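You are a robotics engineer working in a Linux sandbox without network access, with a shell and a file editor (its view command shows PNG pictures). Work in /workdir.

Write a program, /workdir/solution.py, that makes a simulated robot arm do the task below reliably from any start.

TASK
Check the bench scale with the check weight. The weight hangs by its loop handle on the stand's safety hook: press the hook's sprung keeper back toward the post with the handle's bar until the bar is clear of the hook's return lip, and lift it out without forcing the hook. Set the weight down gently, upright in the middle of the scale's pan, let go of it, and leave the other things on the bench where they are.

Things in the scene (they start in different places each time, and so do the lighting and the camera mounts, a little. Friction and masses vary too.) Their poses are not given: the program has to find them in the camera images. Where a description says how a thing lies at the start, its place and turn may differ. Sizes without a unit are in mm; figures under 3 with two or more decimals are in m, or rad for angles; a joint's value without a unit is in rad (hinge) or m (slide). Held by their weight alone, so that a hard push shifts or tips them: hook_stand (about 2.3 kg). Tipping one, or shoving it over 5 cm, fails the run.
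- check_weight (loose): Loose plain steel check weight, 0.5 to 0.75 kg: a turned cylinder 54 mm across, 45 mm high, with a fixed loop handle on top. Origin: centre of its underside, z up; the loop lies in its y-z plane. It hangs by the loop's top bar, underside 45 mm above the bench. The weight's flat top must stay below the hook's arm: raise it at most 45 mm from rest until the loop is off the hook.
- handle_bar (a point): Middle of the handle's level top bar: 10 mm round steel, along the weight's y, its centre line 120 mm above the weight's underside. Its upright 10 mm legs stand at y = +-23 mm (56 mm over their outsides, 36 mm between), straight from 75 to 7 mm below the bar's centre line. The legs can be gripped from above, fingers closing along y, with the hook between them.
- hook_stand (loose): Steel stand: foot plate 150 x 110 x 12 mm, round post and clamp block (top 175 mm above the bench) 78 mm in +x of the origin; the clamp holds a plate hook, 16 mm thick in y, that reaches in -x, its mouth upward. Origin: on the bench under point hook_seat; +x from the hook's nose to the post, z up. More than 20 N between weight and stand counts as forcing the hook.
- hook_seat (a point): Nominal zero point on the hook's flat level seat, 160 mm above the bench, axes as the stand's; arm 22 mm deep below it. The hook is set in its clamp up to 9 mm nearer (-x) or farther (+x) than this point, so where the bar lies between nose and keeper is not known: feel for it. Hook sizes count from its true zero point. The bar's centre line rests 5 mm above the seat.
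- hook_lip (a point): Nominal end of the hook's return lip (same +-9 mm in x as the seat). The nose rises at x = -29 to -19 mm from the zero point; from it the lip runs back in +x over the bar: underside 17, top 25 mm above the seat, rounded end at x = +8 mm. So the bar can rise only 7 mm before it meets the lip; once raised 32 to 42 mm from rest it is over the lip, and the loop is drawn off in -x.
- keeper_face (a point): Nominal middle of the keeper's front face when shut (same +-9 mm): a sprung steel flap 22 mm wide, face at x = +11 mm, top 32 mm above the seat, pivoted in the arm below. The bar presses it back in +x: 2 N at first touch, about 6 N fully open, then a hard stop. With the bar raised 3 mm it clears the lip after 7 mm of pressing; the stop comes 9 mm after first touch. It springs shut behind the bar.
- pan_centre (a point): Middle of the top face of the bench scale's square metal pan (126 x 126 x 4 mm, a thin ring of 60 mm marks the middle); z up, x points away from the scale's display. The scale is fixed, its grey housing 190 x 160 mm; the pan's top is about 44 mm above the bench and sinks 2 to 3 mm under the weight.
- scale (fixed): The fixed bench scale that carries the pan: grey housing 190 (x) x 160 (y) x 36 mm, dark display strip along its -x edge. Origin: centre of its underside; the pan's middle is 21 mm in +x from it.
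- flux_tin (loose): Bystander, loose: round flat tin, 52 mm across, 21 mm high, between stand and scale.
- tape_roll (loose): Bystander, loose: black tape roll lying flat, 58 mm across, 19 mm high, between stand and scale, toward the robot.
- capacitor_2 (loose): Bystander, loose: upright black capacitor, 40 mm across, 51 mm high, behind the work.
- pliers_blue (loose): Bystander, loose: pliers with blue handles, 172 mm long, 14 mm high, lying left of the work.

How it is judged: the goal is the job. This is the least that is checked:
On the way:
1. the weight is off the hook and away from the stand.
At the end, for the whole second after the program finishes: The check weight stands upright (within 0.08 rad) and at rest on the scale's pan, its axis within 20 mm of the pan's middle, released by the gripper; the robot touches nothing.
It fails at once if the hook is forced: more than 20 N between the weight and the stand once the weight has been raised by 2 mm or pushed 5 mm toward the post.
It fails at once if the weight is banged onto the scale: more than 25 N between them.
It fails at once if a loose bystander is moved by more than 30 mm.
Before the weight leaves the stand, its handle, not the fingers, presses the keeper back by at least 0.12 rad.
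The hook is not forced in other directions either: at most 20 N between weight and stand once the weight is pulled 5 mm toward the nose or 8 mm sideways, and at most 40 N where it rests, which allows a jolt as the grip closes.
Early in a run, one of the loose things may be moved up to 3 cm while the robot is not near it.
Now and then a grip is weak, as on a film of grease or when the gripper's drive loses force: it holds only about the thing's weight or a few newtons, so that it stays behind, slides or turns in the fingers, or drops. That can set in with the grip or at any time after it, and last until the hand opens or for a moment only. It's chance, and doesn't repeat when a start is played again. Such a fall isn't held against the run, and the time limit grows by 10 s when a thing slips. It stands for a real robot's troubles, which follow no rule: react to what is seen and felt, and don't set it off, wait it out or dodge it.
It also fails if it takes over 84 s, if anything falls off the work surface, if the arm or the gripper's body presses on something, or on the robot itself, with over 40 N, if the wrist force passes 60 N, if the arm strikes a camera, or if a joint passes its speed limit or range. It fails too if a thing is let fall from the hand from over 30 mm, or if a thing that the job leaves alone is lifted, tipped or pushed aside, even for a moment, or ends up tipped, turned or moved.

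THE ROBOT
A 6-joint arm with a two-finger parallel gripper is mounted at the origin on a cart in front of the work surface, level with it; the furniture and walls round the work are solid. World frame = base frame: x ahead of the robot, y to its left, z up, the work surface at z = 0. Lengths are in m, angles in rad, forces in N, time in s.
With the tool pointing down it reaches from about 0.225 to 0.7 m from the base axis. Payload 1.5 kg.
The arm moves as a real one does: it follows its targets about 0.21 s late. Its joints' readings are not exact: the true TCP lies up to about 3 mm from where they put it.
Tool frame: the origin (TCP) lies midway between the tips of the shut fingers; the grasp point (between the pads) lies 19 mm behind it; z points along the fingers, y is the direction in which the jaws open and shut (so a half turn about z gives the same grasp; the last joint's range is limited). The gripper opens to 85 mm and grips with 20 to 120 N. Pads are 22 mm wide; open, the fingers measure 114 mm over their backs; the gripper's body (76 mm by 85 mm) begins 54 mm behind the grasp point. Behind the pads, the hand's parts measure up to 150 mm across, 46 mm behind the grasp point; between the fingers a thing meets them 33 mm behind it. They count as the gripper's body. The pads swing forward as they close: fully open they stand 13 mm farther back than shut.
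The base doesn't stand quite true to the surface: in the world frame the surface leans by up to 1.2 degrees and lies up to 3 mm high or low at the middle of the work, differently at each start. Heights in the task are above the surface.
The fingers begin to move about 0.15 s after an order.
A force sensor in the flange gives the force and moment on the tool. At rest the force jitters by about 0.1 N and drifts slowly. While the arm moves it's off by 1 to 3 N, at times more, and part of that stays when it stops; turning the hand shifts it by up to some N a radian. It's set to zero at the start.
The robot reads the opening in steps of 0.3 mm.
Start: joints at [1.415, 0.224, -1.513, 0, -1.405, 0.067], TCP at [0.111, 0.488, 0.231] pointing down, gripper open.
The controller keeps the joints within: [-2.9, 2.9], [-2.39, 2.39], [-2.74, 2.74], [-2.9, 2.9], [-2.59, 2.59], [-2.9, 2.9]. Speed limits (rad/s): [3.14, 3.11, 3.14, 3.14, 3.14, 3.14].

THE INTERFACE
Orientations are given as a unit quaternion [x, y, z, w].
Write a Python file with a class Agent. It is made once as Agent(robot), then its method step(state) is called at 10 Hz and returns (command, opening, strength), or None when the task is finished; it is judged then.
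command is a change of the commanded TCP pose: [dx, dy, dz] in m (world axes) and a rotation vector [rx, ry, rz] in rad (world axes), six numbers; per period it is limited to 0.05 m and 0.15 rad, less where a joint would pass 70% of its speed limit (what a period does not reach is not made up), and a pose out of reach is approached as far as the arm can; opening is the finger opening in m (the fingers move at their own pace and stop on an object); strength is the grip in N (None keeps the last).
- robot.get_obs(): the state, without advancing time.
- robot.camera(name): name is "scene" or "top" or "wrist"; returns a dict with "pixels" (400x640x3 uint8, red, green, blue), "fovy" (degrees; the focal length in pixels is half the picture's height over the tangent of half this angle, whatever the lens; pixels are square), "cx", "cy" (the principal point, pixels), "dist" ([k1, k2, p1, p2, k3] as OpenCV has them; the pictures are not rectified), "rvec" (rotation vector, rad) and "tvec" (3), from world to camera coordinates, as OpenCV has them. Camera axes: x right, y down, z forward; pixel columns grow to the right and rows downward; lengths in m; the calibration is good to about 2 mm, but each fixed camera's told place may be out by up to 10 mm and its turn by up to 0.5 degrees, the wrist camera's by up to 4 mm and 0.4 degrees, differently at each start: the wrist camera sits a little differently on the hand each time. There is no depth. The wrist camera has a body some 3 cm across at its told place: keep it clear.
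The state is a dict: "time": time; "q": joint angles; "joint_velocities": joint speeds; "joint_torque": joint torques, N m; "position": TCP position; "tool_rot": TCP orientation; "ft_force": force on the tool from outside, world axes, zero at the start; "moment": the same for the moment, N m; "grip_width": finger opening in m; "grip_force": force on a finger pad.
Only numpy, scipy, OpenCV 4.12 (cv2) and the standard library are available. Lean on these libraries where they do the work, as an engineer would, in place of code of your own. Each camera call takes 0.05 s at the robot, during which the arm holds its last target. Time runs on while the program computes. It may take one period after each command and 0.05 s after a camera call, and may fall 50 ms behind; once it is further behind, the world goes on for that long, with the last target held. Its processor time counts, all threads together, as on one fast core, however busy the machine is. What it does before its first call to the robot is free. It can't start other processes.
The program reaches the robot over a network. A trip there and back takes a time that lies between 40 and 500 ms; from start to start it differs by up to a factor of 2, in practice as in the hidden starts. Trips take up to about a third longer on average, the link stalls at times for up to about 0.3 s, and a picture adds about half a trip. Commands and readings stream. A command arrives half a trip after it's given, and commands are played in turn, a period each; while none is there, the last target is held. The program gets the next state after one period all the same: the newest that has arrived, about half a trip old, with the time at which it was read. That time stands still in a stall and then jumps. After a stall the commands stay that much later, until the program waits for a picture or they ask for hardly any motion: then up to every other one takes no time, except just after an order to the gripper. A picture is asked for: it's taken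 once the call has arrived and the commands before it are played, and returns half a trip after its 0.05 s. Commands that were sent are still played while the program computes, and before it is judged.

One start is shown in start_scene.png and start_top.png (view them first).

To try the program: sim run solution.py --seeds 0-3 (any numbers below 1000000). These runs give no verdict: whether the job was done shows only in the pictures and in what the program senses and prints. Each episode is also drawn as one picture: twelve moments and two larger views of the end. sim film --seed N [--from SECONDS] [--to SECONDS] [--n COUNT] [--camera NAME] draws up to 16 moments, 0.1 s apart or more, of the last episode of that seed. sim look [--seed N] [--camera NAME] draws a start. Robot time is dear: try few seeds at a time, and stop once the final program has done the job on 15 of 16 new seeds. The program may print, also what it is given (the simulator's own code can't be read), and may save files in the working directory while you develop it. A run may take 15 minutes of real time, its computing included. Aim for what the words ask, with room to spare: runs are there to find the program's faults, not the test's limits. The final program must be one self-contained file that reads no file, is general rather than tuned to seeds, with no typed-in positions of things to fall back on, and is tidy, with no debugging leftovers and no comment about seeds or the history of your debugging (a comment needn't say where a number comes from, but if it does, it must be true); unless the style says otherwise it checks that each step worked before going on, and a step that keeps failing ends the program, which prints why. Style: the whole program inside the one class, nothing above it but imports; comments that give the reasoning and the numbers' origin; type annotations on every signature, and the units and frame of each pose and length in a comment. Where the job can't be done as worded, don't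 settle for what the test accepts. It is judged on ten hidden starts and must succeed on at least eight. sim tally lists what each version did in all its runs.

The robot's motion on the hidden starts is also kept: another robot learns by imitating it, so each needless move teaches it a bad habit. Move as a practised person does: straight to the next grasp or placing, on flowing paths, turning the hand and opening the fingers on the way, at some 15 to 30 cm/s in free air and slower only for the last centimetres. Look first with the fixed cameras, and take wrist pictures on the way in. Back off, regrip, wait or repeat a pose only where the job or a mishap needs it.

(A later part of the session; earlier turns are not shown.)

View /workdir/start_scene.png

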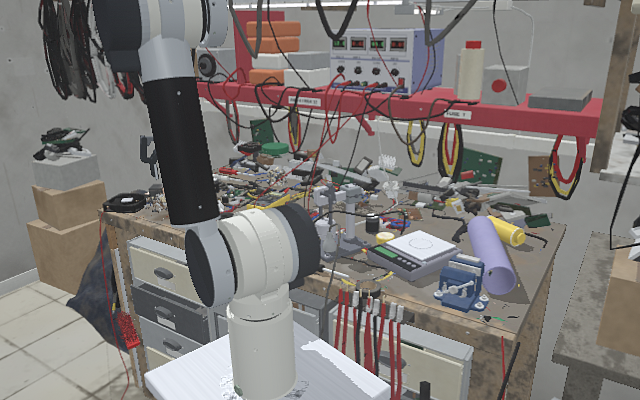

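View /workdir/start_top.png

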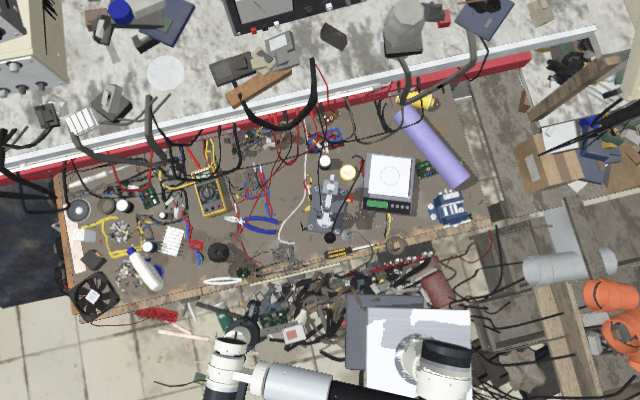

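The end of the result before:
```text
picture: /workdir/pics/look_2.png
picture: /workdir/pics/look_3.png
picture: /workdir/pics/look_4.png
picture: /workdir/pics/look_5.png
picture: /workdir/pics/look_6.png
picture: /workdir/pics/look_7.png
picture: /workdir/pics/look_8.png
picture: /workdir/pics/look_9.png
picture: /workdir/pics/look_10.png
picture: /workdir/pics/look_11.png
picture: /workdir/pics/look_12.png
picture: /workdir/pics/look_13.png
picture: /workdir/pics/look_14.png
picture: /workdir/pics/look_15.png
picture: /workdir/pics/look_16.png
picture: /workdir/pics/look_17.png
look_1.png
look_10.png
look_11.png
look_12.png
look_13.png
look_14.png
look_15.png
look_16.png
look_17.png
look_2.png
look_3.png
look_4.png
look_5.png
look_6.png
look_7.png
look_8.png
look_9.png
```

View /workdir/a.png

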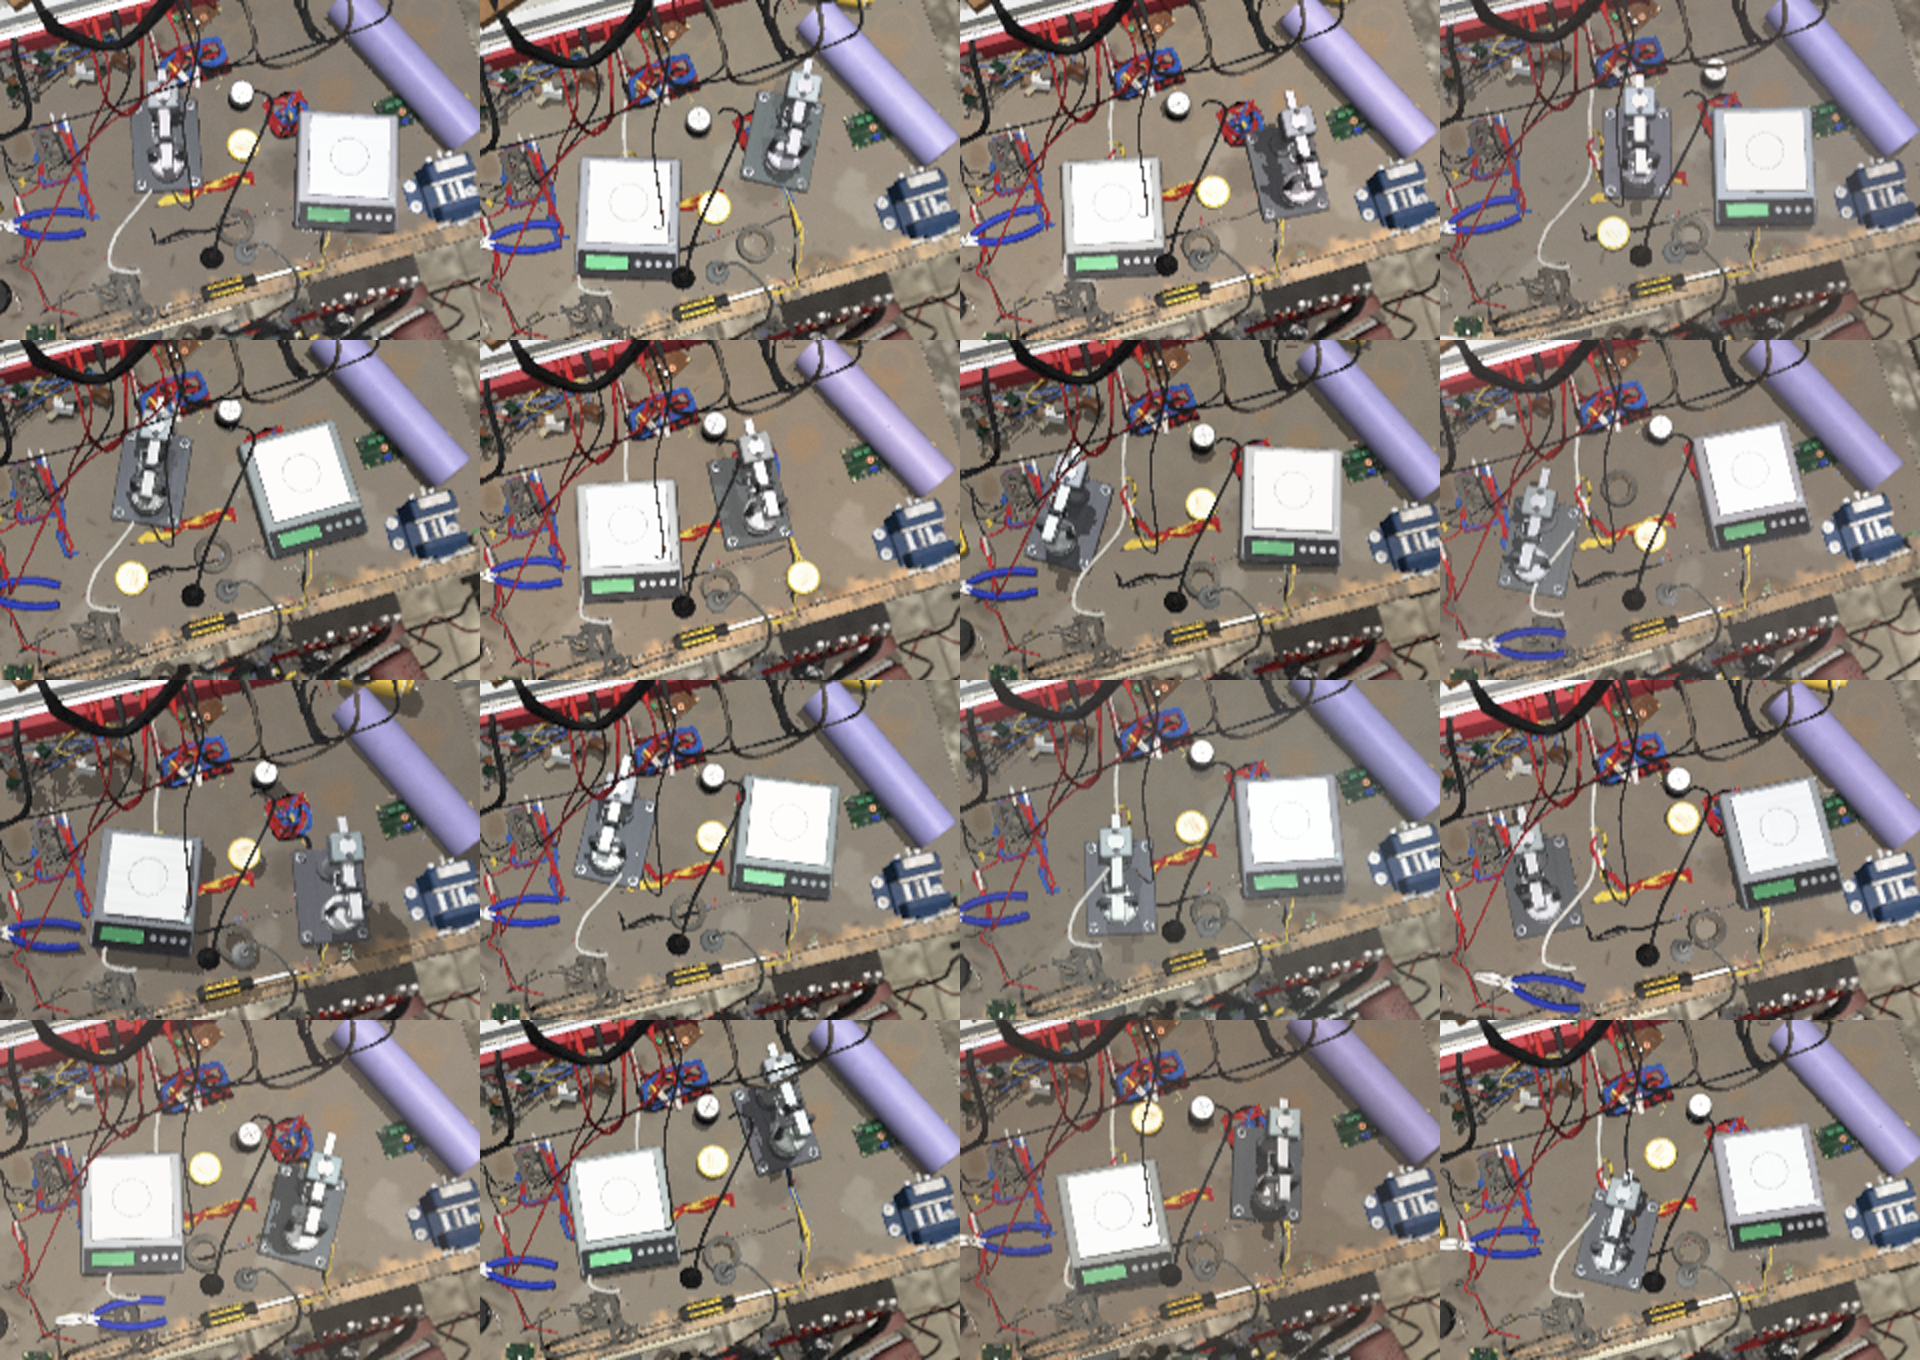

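```bash
cd /workdir; cat > u.py <<'E'
import pickle,glob,cv2,numpy as np
from scipy.spatial.transform import Rotation as R
np.set_printoptions(precision=4,suppress=True,linewidth=160)
def K(c):
    f=200/np.tan(np.radians(c['fovy'])/2); return np.array([[f,0,c['cx']],[0,f,c['cy']],[0,0,1]])
def ray(c,u,v):
    p=cv2.undistortPoints(np.array([[[u,v]]],float),K(c),c['dist'])[0,0]
    Rm=cv2.Rodrigues(c['rvec'])[0]; return -Rm.T@c['tvec'],Rm.T@np.r_[p,1]
def bp(c,u,v,z):
    o,d=ray(c,u,v); return o+d*(z-o[2])/d[2]
def proj(c,P): return cv2.projectPoints(np.asarray(P,float).reshape(-1,3),c['rvec'],c['tvec'],K(c),c['dist'])[0][:,0]
E
python3 - <<'E'
from u import *
d=pickle.load(open(sorted(glob.glob('d/cap_*.pkl'))[1],'rb'));c=d['top']
for u,v,z in [(18,605,.012),(157,620,.012),(175,425,.012),(90,432,.175),(80,520,.185),(502,328,.044)]:
    print(bp(c,270+u/4,110+v/4,z))
E
```

```text
[0.3161 0.4766 0.012 ]
[0.3045 0.3684 0.012 ]
[0.4573 0.3545 0.012 ]
[0.4284 0.4122 0.175 ]
[0.3658 0.418  0.185 ]
[0.5286 0.099  0.044 ]
```

```bash
cd /workdir; cat > cap2.py <<'E'
import pickle, numpy as np, time
from scipy.spatial.transform import Rotation as R
class Agent:
    def __init__(s, robot):
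        s.r=robot; s.g=None
    def go(s,p,r,w=0.085):
        dp=np.array(p)-s.p; dr=(r*s.R.inv()).as_rotvec()
        n=int(max(np.linalg.norm(dp)/0.015,np.linalg.norm(dr)/0.07,4))+1
        u=np.diff((1-np.cos(np.linspace(0,np.pi,n+1)))/2)
        for k in u: yield np.r_[dp*k,dr*k],w,None
        s.p=np.array(p);s.R=r
        for k in range(6): yield np.zeros(6),w,None
    def run(s):
        out=[]
        def down(yaw,pitch=0,roll=0): return R.from_euler('z',yaw)*R.from_euler('y',pitch)*R.from_euler('x',np.pi+roll)
        yield from s.go([0.2,0.48,0.30],s.R)
        for p,r,w in [([.30,.44,.30],down(0),.085),([.36,.42,.30],down(-.1),.085),([.36,.42,.23],down(-.1),.085),([.29,.42,.21],down(-.1),.085),([.25,.43,.21],down(-.1,-.6),.085),([.35,.5,.25],down(-.1,0,-.5),.085),([.35,.5,.25],down(1.2,0.3),.056),([.35,.33,.26],down(-.1,0,.5),.0),([.5,.12,.2],down(0),.085)]:
            yield from s.go(p,r,w)
            c=s.r.camera('wrist'); c['st']=s.r.get_obs(); out.append(c)
            print(s.st['time'],s.p,s.st['position'],s.st['q'].round(2),s.st['ft_force'].round(2))
        pickle.dump(out,open('/workdir/d/views.pkl','wb'))
    def step(s, st):
        s.st=st
        if s.g is None:
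            s.p=st['position'].copy(); s.R=R.from_quat(st['tool_rot']); s.g=s.run()
        return next(s.g,None)
E
sim run cap2.py --seeds 1; python3 - <<'E'
from u import *
v=pickle.load(open('d/views.pkl','rb'))
cv2.imwrite('a.png',np.vstack([np.hstack([c['pixels'] for c in v[i*3:i*3+3]]) for i in range(3)])[...,::-1])
E
```

View /workdir/a.png

```text
seed 1: ran (22.29 s)
  peaks (forces smoothed over 0.04 s; joint_speed as a share of its limit): {'wrist_N': 1.13, 'joint_speed': 0.69}
  printed:
    3.925 [0.3  0.44 0.3 ] [0.2996528  0.44049558 0.30052415] [ 1.04  0.3  -1.26  0.   -1.58  1.03] [-4.94  1.15 -0.59]
    5.3167 [0.36 0.42 0.3 ] [0.35976269 0.42030206 0.30067323] [ 0.92  0.36 -1.18 -0.   -1.6   1.02] [-5.03  1.54  0.78]
    6.7 [0.36 0.42 0.23] [0.36039928 0.42034141 0.23171618] [ 0.92  0.37 -1.33 -0.   -1.44  1.02] [-4.63  0.73  0.72]
    8.0833 [0.29 0.42 0.21] [0.2912657  0.41991755 0.21013091] [ 1.03  0.27 -1.51 -0.   -1.36  1.13] [-4.12  0.47  0.55]
    9.875 [0.25 0.43 0.21] [0.24996186 0.4316876  0.21239749] [ 1.45  0.15 -1.84 -0.64 -1.21  1.81] [-6.46  0.72 -1.8 ]
    11.9667 [0.35 0.5  0.25] [0.34646613 0.50078815 0.24806997] [ 1.11  1.23 -0.04 -0.25 -2.33  1.08] [-4.16  1.81  1.01]
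    14.85 [0.35 0.5  0.25] [0.34904662 0.49908252 0.25008261] [ 1.04  0.87 -0.58 -0.05 -1.98 -0.17] [0.14 1.31 0.64]
    17.9417 [0.35 0.33 0.26] [0.34895147 0.32951185 0.26004981] [ 0.58 -0.11 -1.84  0.43 -1.11  0.55] [-4.88  0.86 -1.42]
    20.6333 [0.5  0.12 0.2 ] [0.49876469 0.11954942 0.20028667] [ 0.3   0.27 -1.53  0.   -1.33  0.3 ] [-4.35  0.26  0.17]
seed 1 drawn, picture: /workdir/pics/film_3_1.png
1 run
```

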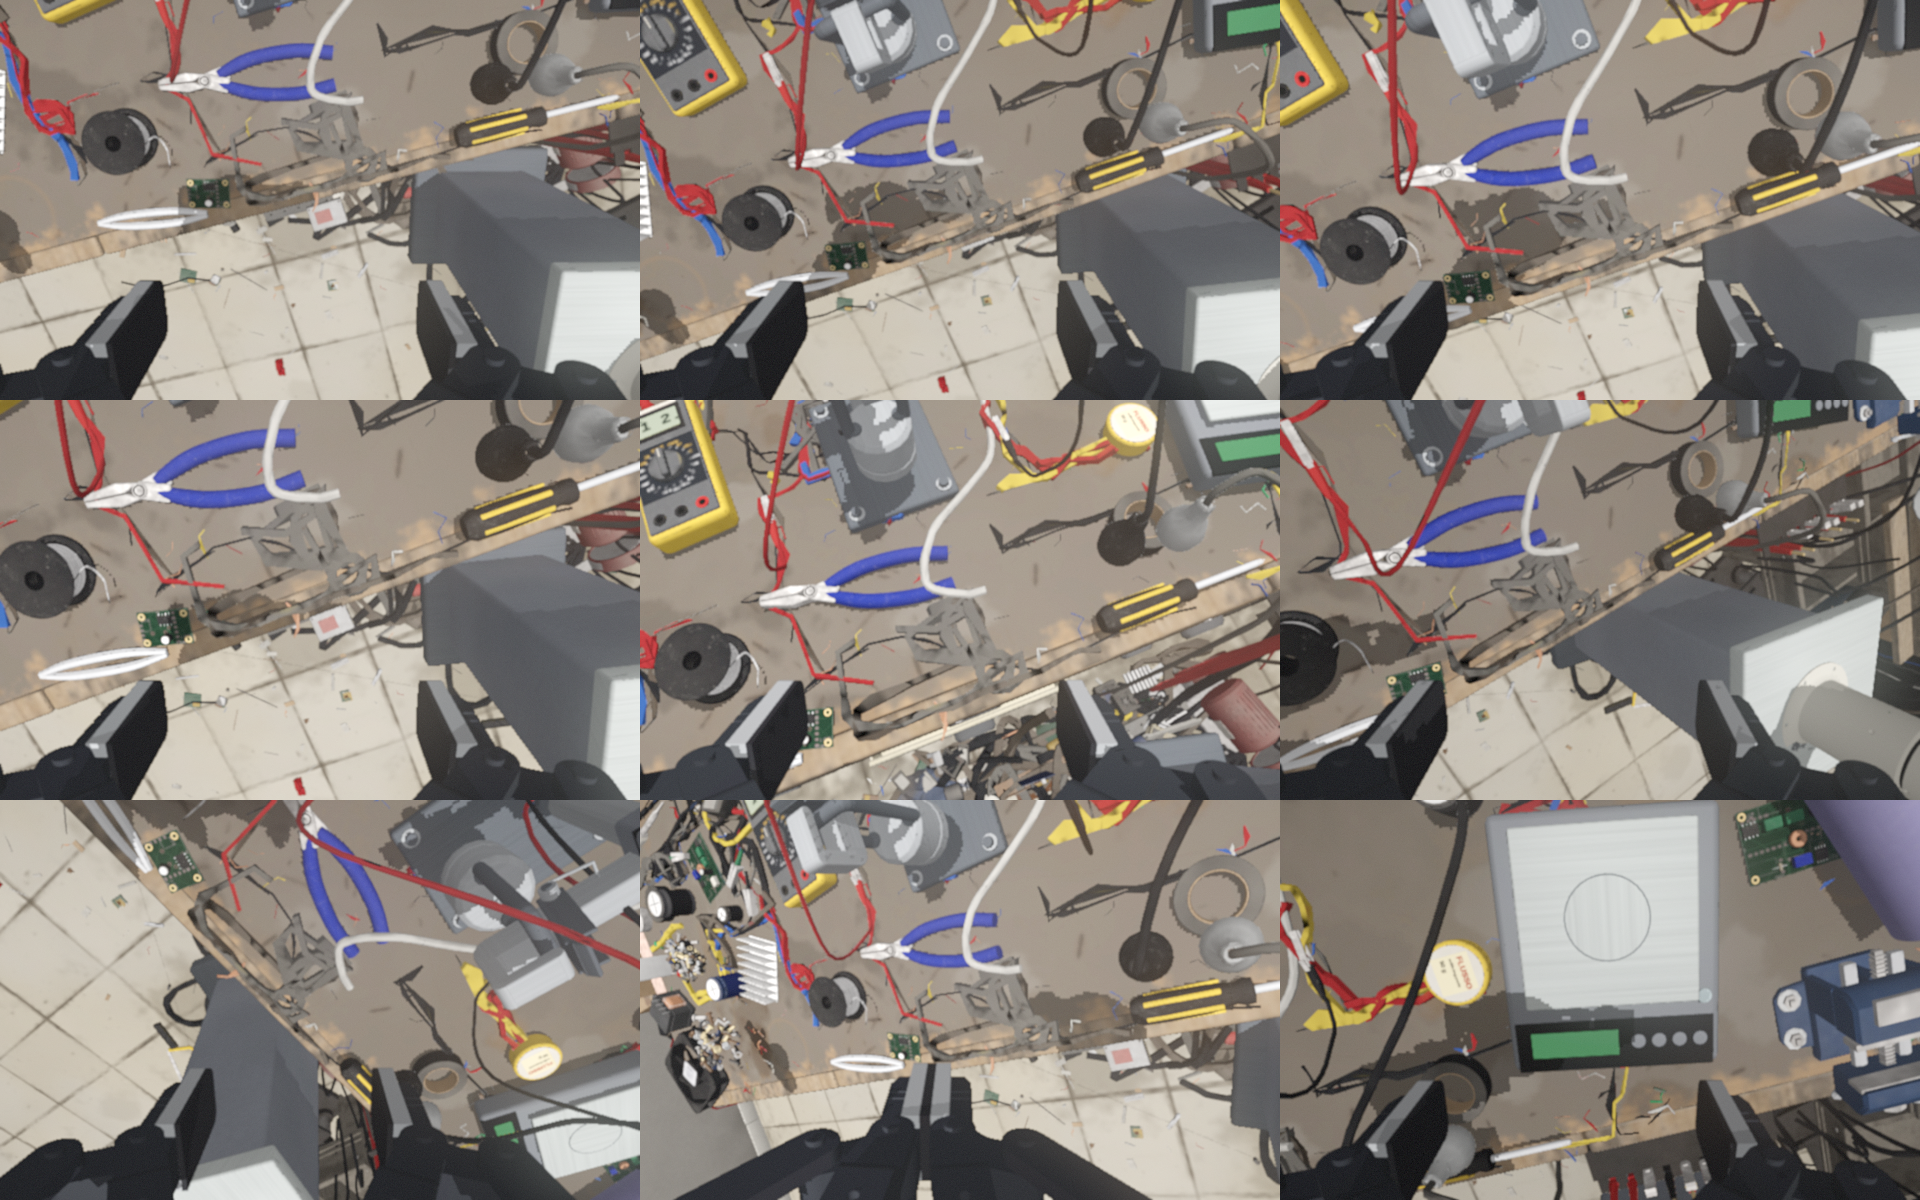

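```bash
cd /workdir; python3 - <<'E'
from u import *
v=pickle.load(open('d/views.pkl','rb'))
for u,w in [(216,110),(302,87),(180,12)]: print(bp(v[4],u,w,.013))
print(bp(v[2],300,40,.013),bp(v[2],205,84,.013))
E
```

```text
[0.437  0.5046 0.013 ]
[0.4528 0.4225 0.013 ]
[0.553  0.5384 0.013 ]
[0.4558 0.4207 0.013 ] [0.4301 0.5015 0.013 ]
```

```bash
cd /workdir; cp d/views.pkl d/views0.pkl; python3 - <<'E'
s=open('cap2.py').read()
a=s.index("for p,r,w in [");b=s.index("\n",a)
s=s[:a]+"for p,r,w in [([.42,.46,.30],down(.27,-.3),.085),([.48,.475,.30],down(.27),.085),([.47,.47,.25],down(.27),.085),([.47,.47,.21],down(.27),.085),([.40,.45,.21],down(.27,-.8),.085),([.47,.43,.24],down(.27,-.2,.5),.085),([.49,.42,.23],down(1.7,-.5),.056),([.46,.36,.17],down(1.7,-1.0),.056),([.46,.36,.3],down(1.,0),.03)]:"+s[b:]
open('cap2.py','w').write(s)
E
sim run cap2.py --seeds 1; python3 - <<'E'
from u import *
v=pickle.load(open('d/views.pkl','rb'))
cv2.imwrite('a.png',np.vstack([np.hstack([c['pixels'] for c in v[i*3:i*3+3]]) for i in range(3)])[...,::-1])
E
```

View /workdir/a.png

```text
seed 1: ran (20.78 s)
  peaks (forces smoothed over 0.04 s; joint_speed as a share of its limit): {'wrist_N': 1.05, 'joint_speed': 0.65}
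  printed:
    3.525 [0.42 0.46 0.3 ] [0.41958784 0.46008718 0.3005528 ] [ 0.98  0.35 -1.25 -0.2  -1.32  0.74] [-4.77  0.08 -0.8 ]
    4.9167 [0.48  0.475 0.3  ] [0.48132537 0.47539348 0.30062144] [ 0.83  0.82 -0.51 -0.01 -1.81  0.56] [-3.83 -0.18 -0.03]
    6.3 [0.47 0.47 0.25] [0.47124763 0.46919358 0.25067109] [ 0.83  0.74 -0.76 -0.   -1.65  0.57] [-4.07  0.15 -0.16]
    7.6833 [0.47 0.47 0.21] [0.46982346 0.47044878 0.21078475] [ 0.84  0.73 -0.86 -0.   -1.55  0.57] [-3.72 -0.27  0.68]
    9.775 [0.4  0.45 0.21] [0.39999025 0.45025303 0.21082183] [ 1.15  0.14 -1.98 -1.   -0.72  1.57] [-4.73 -0.11 -1.9 ]
    11.8583 [0.47 0.43 0.24] [0.46740252 0.43033633 0.23934819] [ 0.61  0.32 -1.44  0.44 -1.06  0.13] [-4.24 -1.49 -2.53]
    14.7417 [0.49 0.42 0.23] [0.48821416 0.42014345 0.22930199] [ 0.54  0.44 -1.28  0.5  -1.22 -1.29] [ 0.85  0.57 -1.24]
    16.4333 [0.46 0.36 0.17] [0.45946872 0.36008293 0.17023918] [ 0.22  0.44 -1.66  1.12 -1.22 -2.01] [ 1.44 -0.11 -2.88]
    19.1167 [0.46 0.36 0.3 ] [0.45826343 0.35923859 0.29870651] [ 0.73  0.43 -1.09 -0.01 -1.6  -0.28] [-1.07 -1.11 -0.58]
seed 1 drawn, picture: /workdir/pics/film_4_1.png
1 run
```

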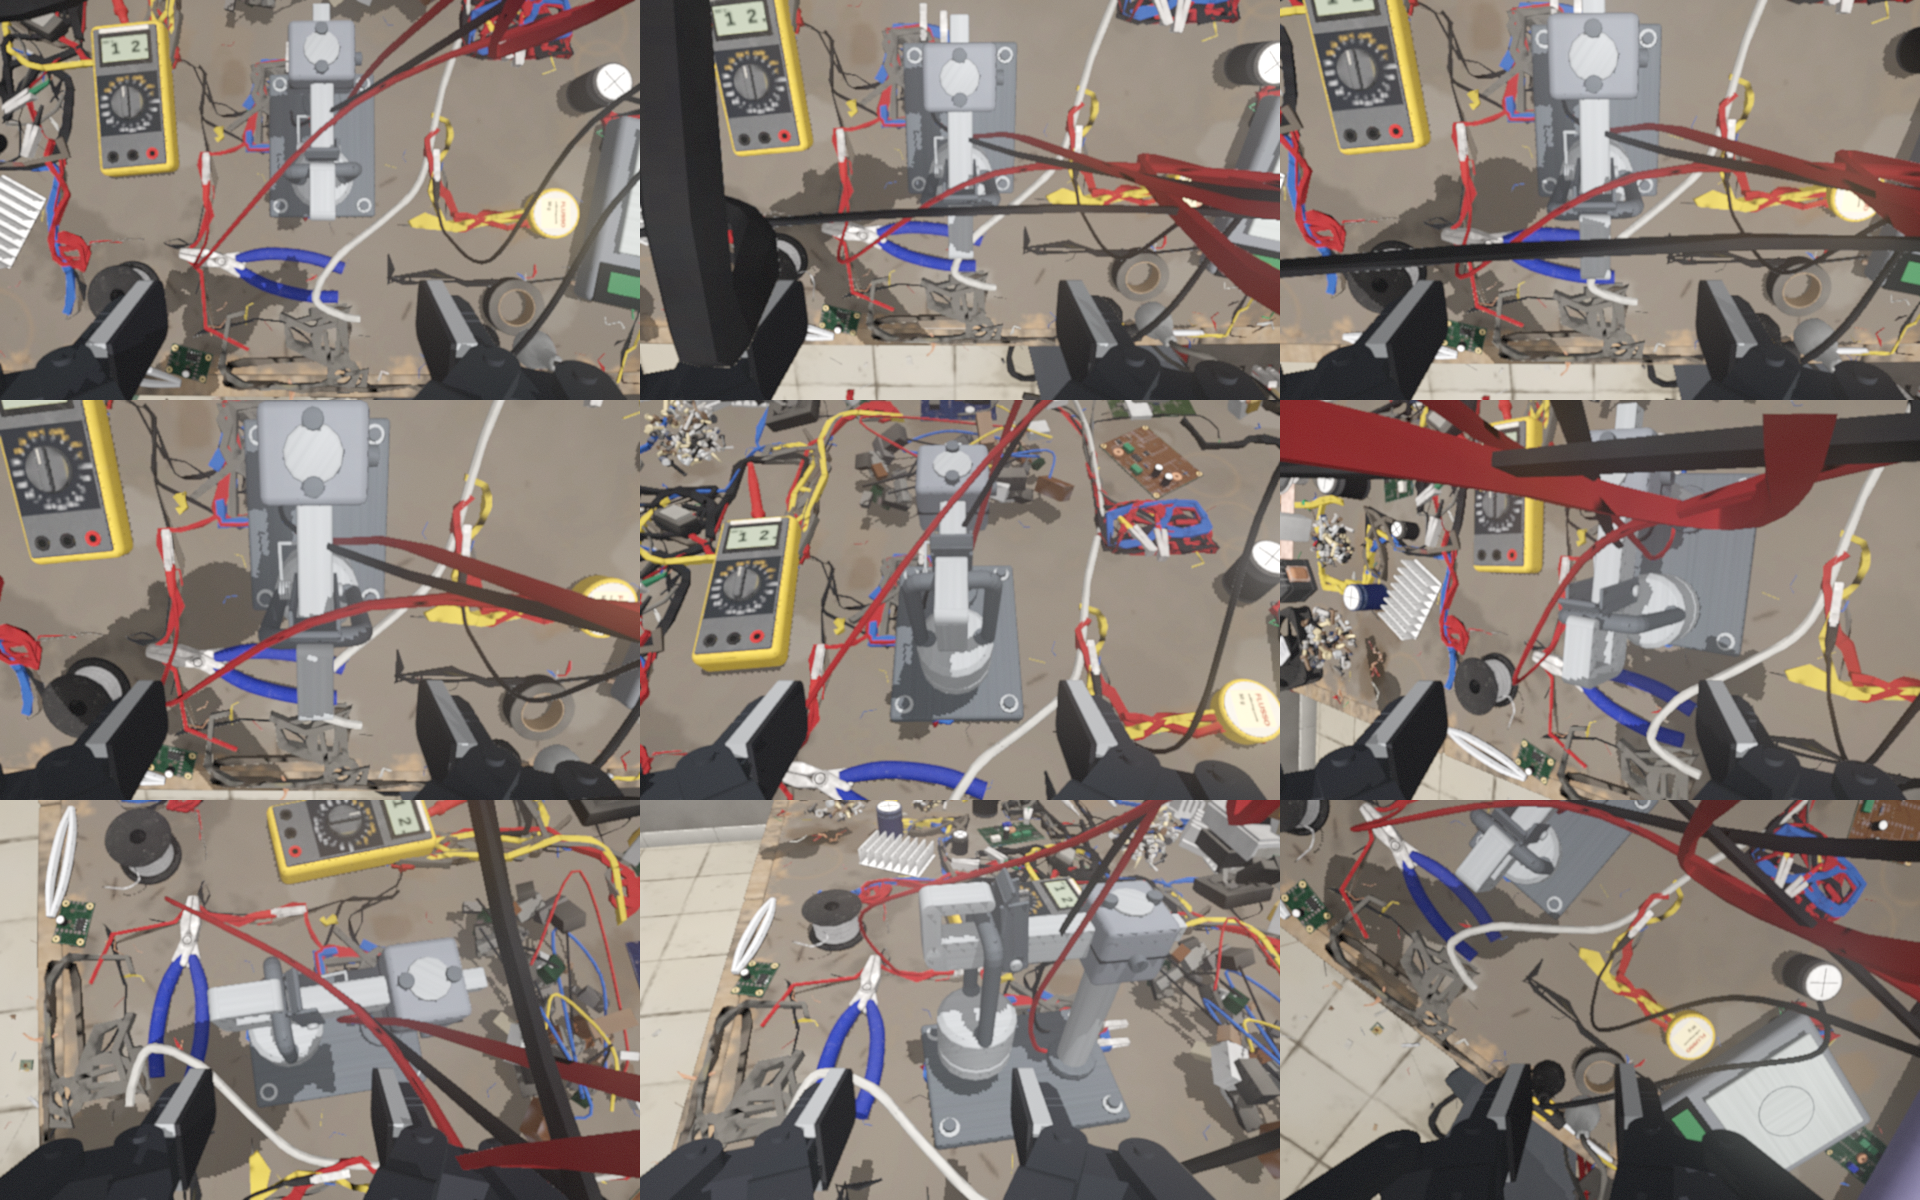

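```bash
cd /workdir; python3 - <<'E'
from u import *
v=pickle.load(open('d/views.pkl','rb'))
def z(i,x,y,w=240,h=240,k=4): return cv2.resize(v[i]['pixels'][y:y+h,x:x+w],None,fx=k,fy=k,interpolation=cv2.INTER_CUBIC)
cv2.imwrite('a.png',np.hstack([z(0,200,0,240,340),z(3,200,0,240,340)])[...,::-1])
cv2.imwrite('b.png',np.hstack([z(4,220,20,180,320),z(7,260,40,300,320)])[...,::-1])
E
```

View /workdir/a.png

View /workdir/b.png

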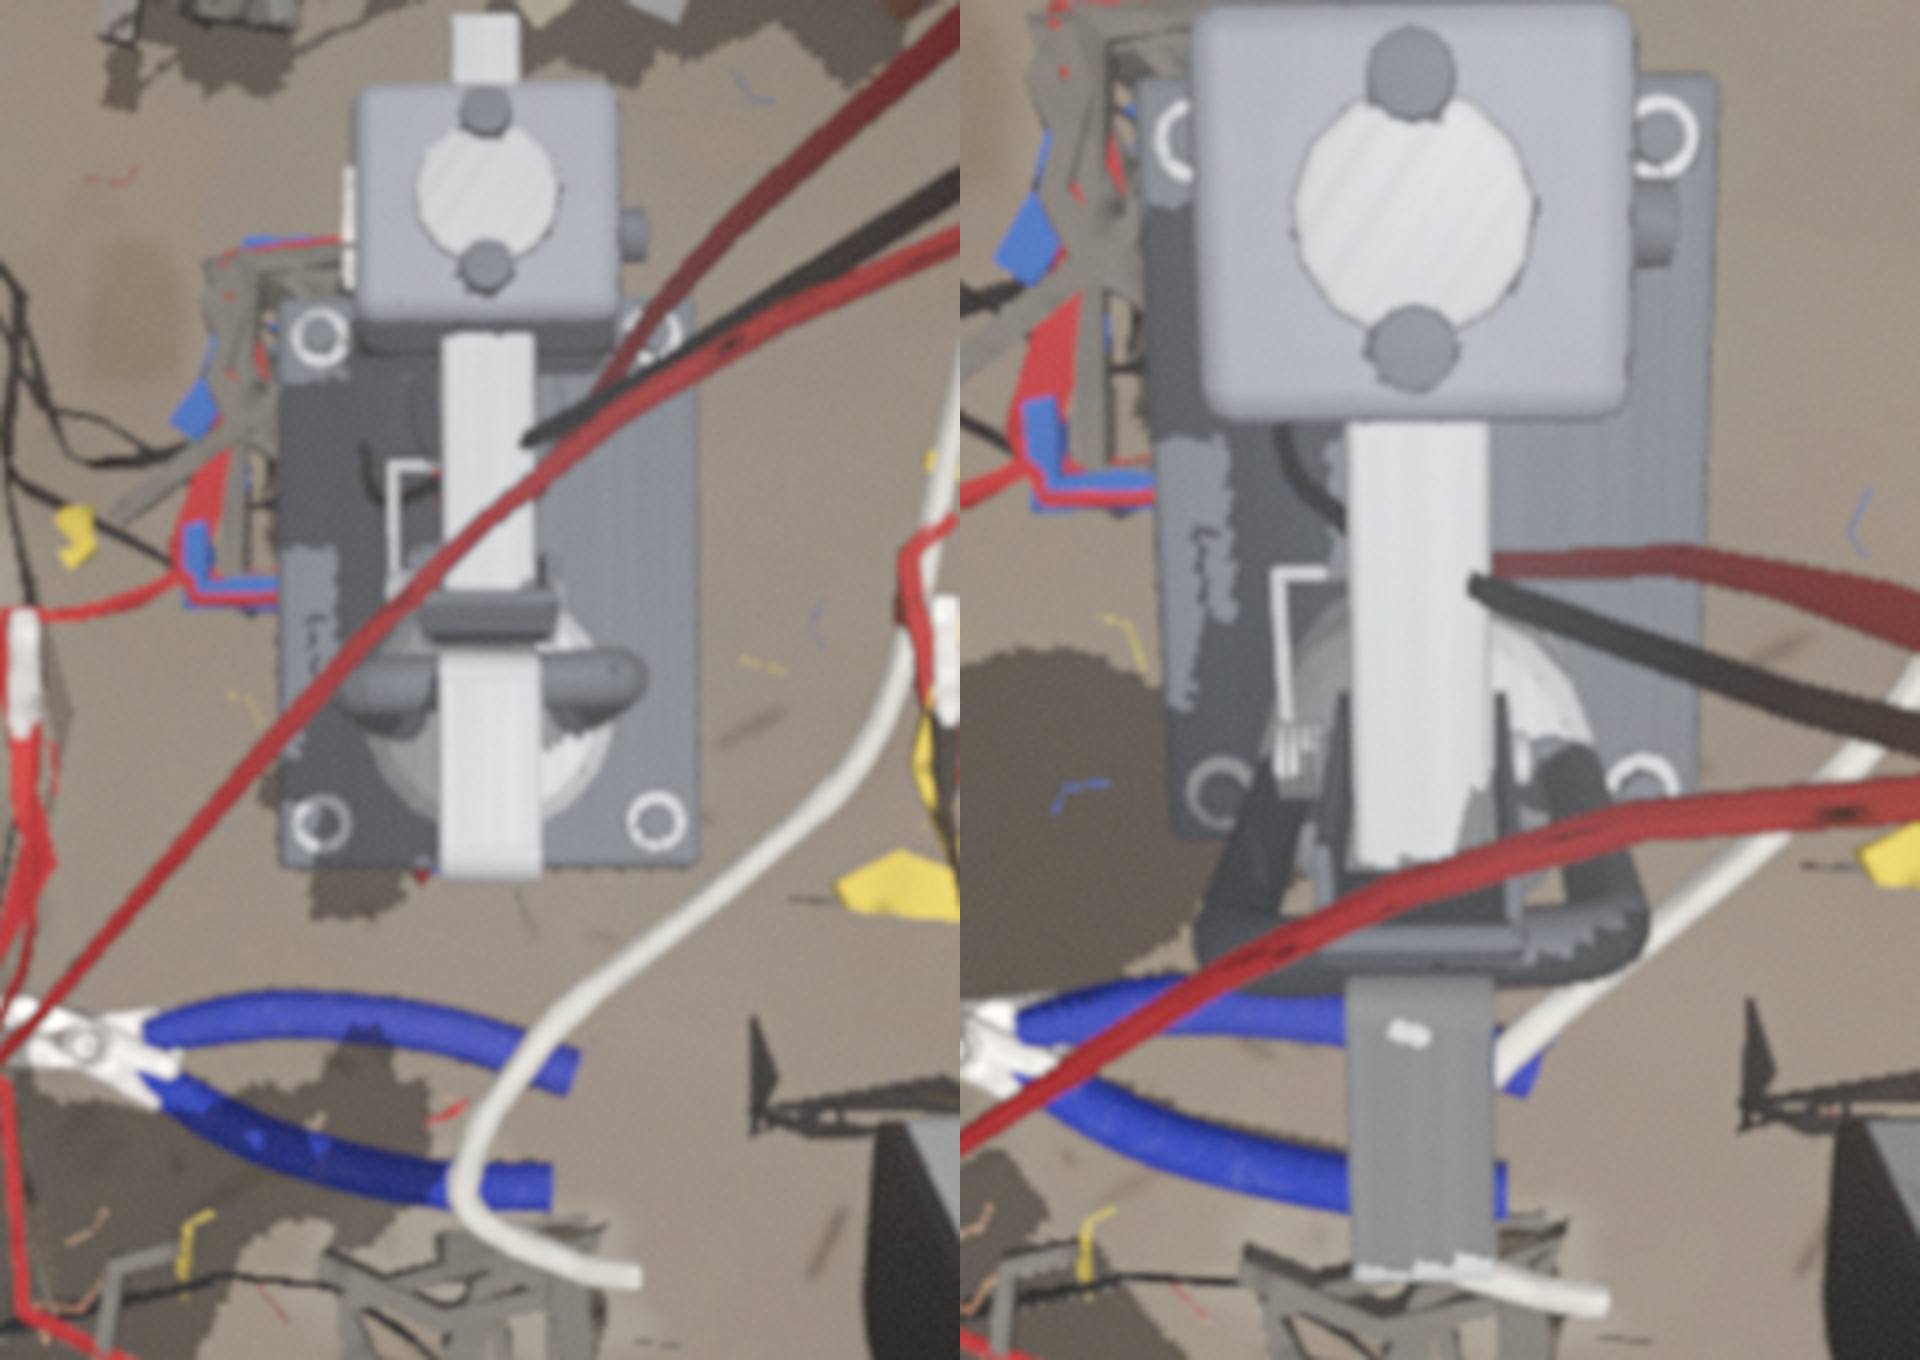

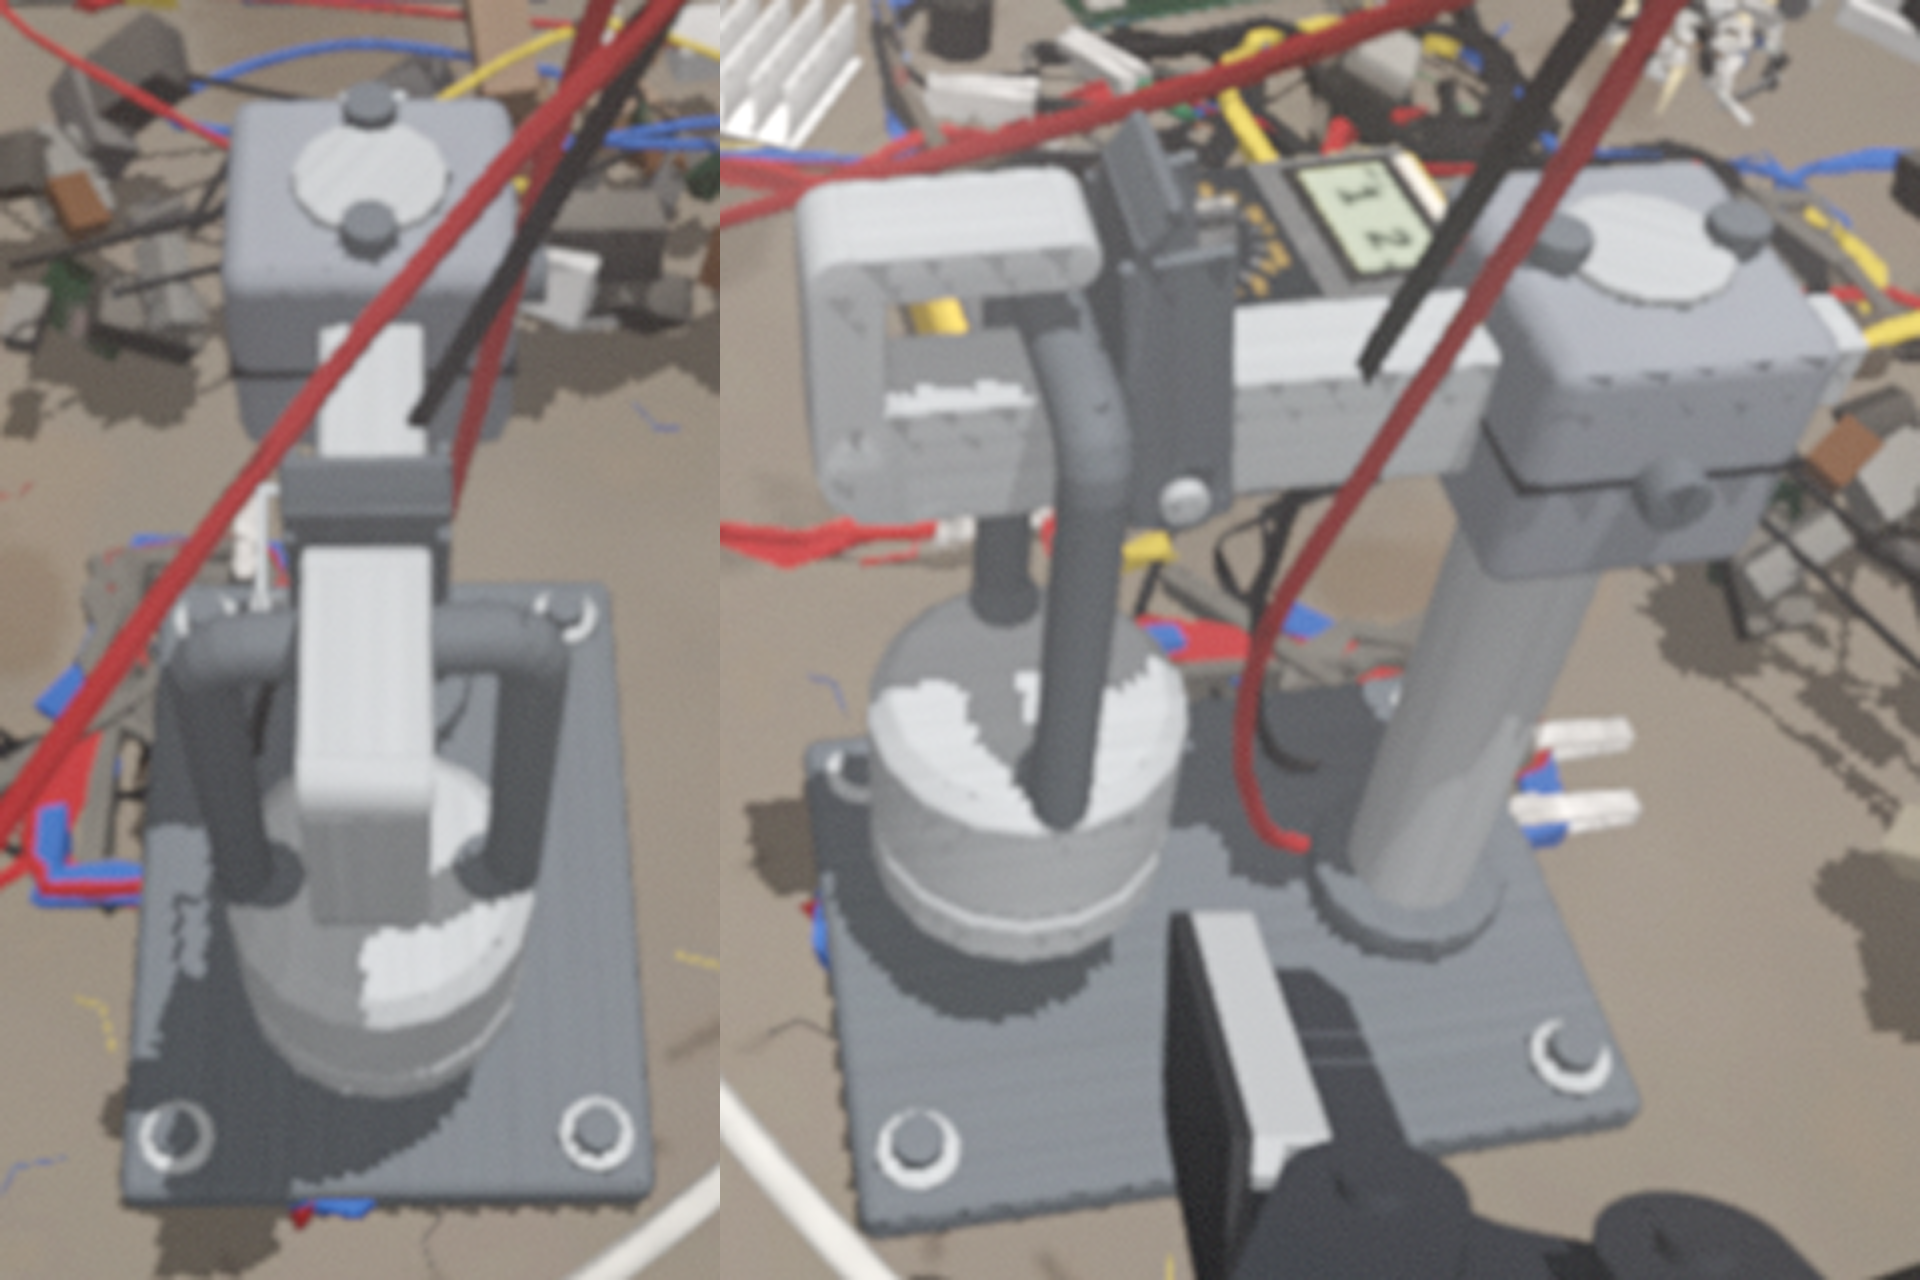

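```bash
cd /workdir; python3 - <<'E'
from u import *
v=pickle.load(open('d/views.pkl','rb'))
def P(i,u,w,z):
    return bp(v[i],200+(u+.5)/4-.5,(w+.5)/4-.5,z)
o=P(0,487,193,.175); a=P(0,489,298,.012)-P(0,489,868,.012); yaw=np.arctan2(a[1],a[0]); print(yaw)
Rz=R.from_euler('z',yaw).as_matrix(); o=o-Rz@[.078,0,.175];print(o)
for n,u,w,z in [('pl',278,298,.012),('pl',700,868,.012),('w',320,338,.013),('w',656,822,.013),('cl',358,85,.174),('cl',618,320,.174),('disc',417,193,.175),('bolt',487,110,.178),('bolt',487,268,.178),('tail',452,15,.16),('arm',535,335,.16),('keeper',425,592,.192),('keeper',556,640,.185),('lip',440,652,.183),('nose',542,880,.181),('bar',646,675,.165),('bar',590,648,.165),('bar',570,708,.165)]:
    print(n,1000*Rz.T@(P(0,u,w,z)-o))
# side view: intersect with plane y=const
c=v[7]
for n,u,w,y in [('nose top',812,275,-.008),('lip end',1100,258,-.008),('keeper tip',1165,245,-.011),('keeper bend',1135,268,-.011),('keeper back',1235,250,-.011),('pivot',1185,500,-.012),('seat',885,415,-.008),('clamp',1540,400,-.022),('clamp',1835,365,-.022),('clampb',1510,578,-.022),('pl',862,1215,-.055),('pl',1640,1100,-.055),('bar',1060,330,-.012)]:
    oo,d=ray(c,260+(u-720+.5)/4-.5,40+(w+.5)/4-.5); oo=Rz.T@(oo-o);d=Rz.T@d
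    print(n,1000*(oo+d*(y-oo[1])/d[1]))
cv2.imwrite('a.png',np.vstack([cv2.resize(v[i]['pixels'][250:400,60:560],None,fx=3.6,fy=3.6,interpolation=cv2.INTER_CUBIC) for i in (0,6)])[...,::-1])
E
```

View /workdir/a.png

```text
0.2690133801158549
[0.4714 0.4674 0.    ]
pl [106.9323  54.1197  12.    ]
pl [-41.3396 -55.5759  12.    ]
w [96.195  43.0714 13.    ]
w [-29.3724 -44.0355  13.    ]
cl [ 96.5181  21.498  174.    ]
cl [ 57.1198 -21.7705 174.    ]
disc [ 78.0047  11.6065 175.    ]
bolt [ 90.7095   0.0045 178.    ]
bolt [ 64.5807   0.005  178.    ]
tail [114.6175   6.0995 160.    ]
arm [ 58.2837  -8.3869 160.    ]
keeper [  9.8033   9.6647 192.    ]
keeper [  2.9431 -10.9873 185.    ]
lip [  1.1859   7.562  183.    ]
nose [-35.5428  -8.8902 181.    ]
bar [ -1.3165 -27.2164 165.    ]
bar [  3.299  -17.6339 165.    ]
bar [ -6.9658 -14.2113 165.    ]
nose top [-39.3338  -8.     178.0898]
lip end [ -2.9398  -8.     176.9374]
keeper tip [  4.4329 -11.     180.4189]
keeper bend [  0.8956 -11.     177.2532]
keeper back [ 13.6168 -11.     178.7519]
pivot [ 11.6621 -12.     135.8241]
seat [-30.8064  -8.     153.8667]
clamp [ 55.3883 -22.     158.433 ]
clamp [ 97.5729 -22.     159.7941]
clampb [ 60.5724 -22.     122.5926]
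pl [-44.4151 -55.       1.3573]
pl [107.0733 -55.       1.6545]
bar [ -8.4294 -12.     169.1858]
```

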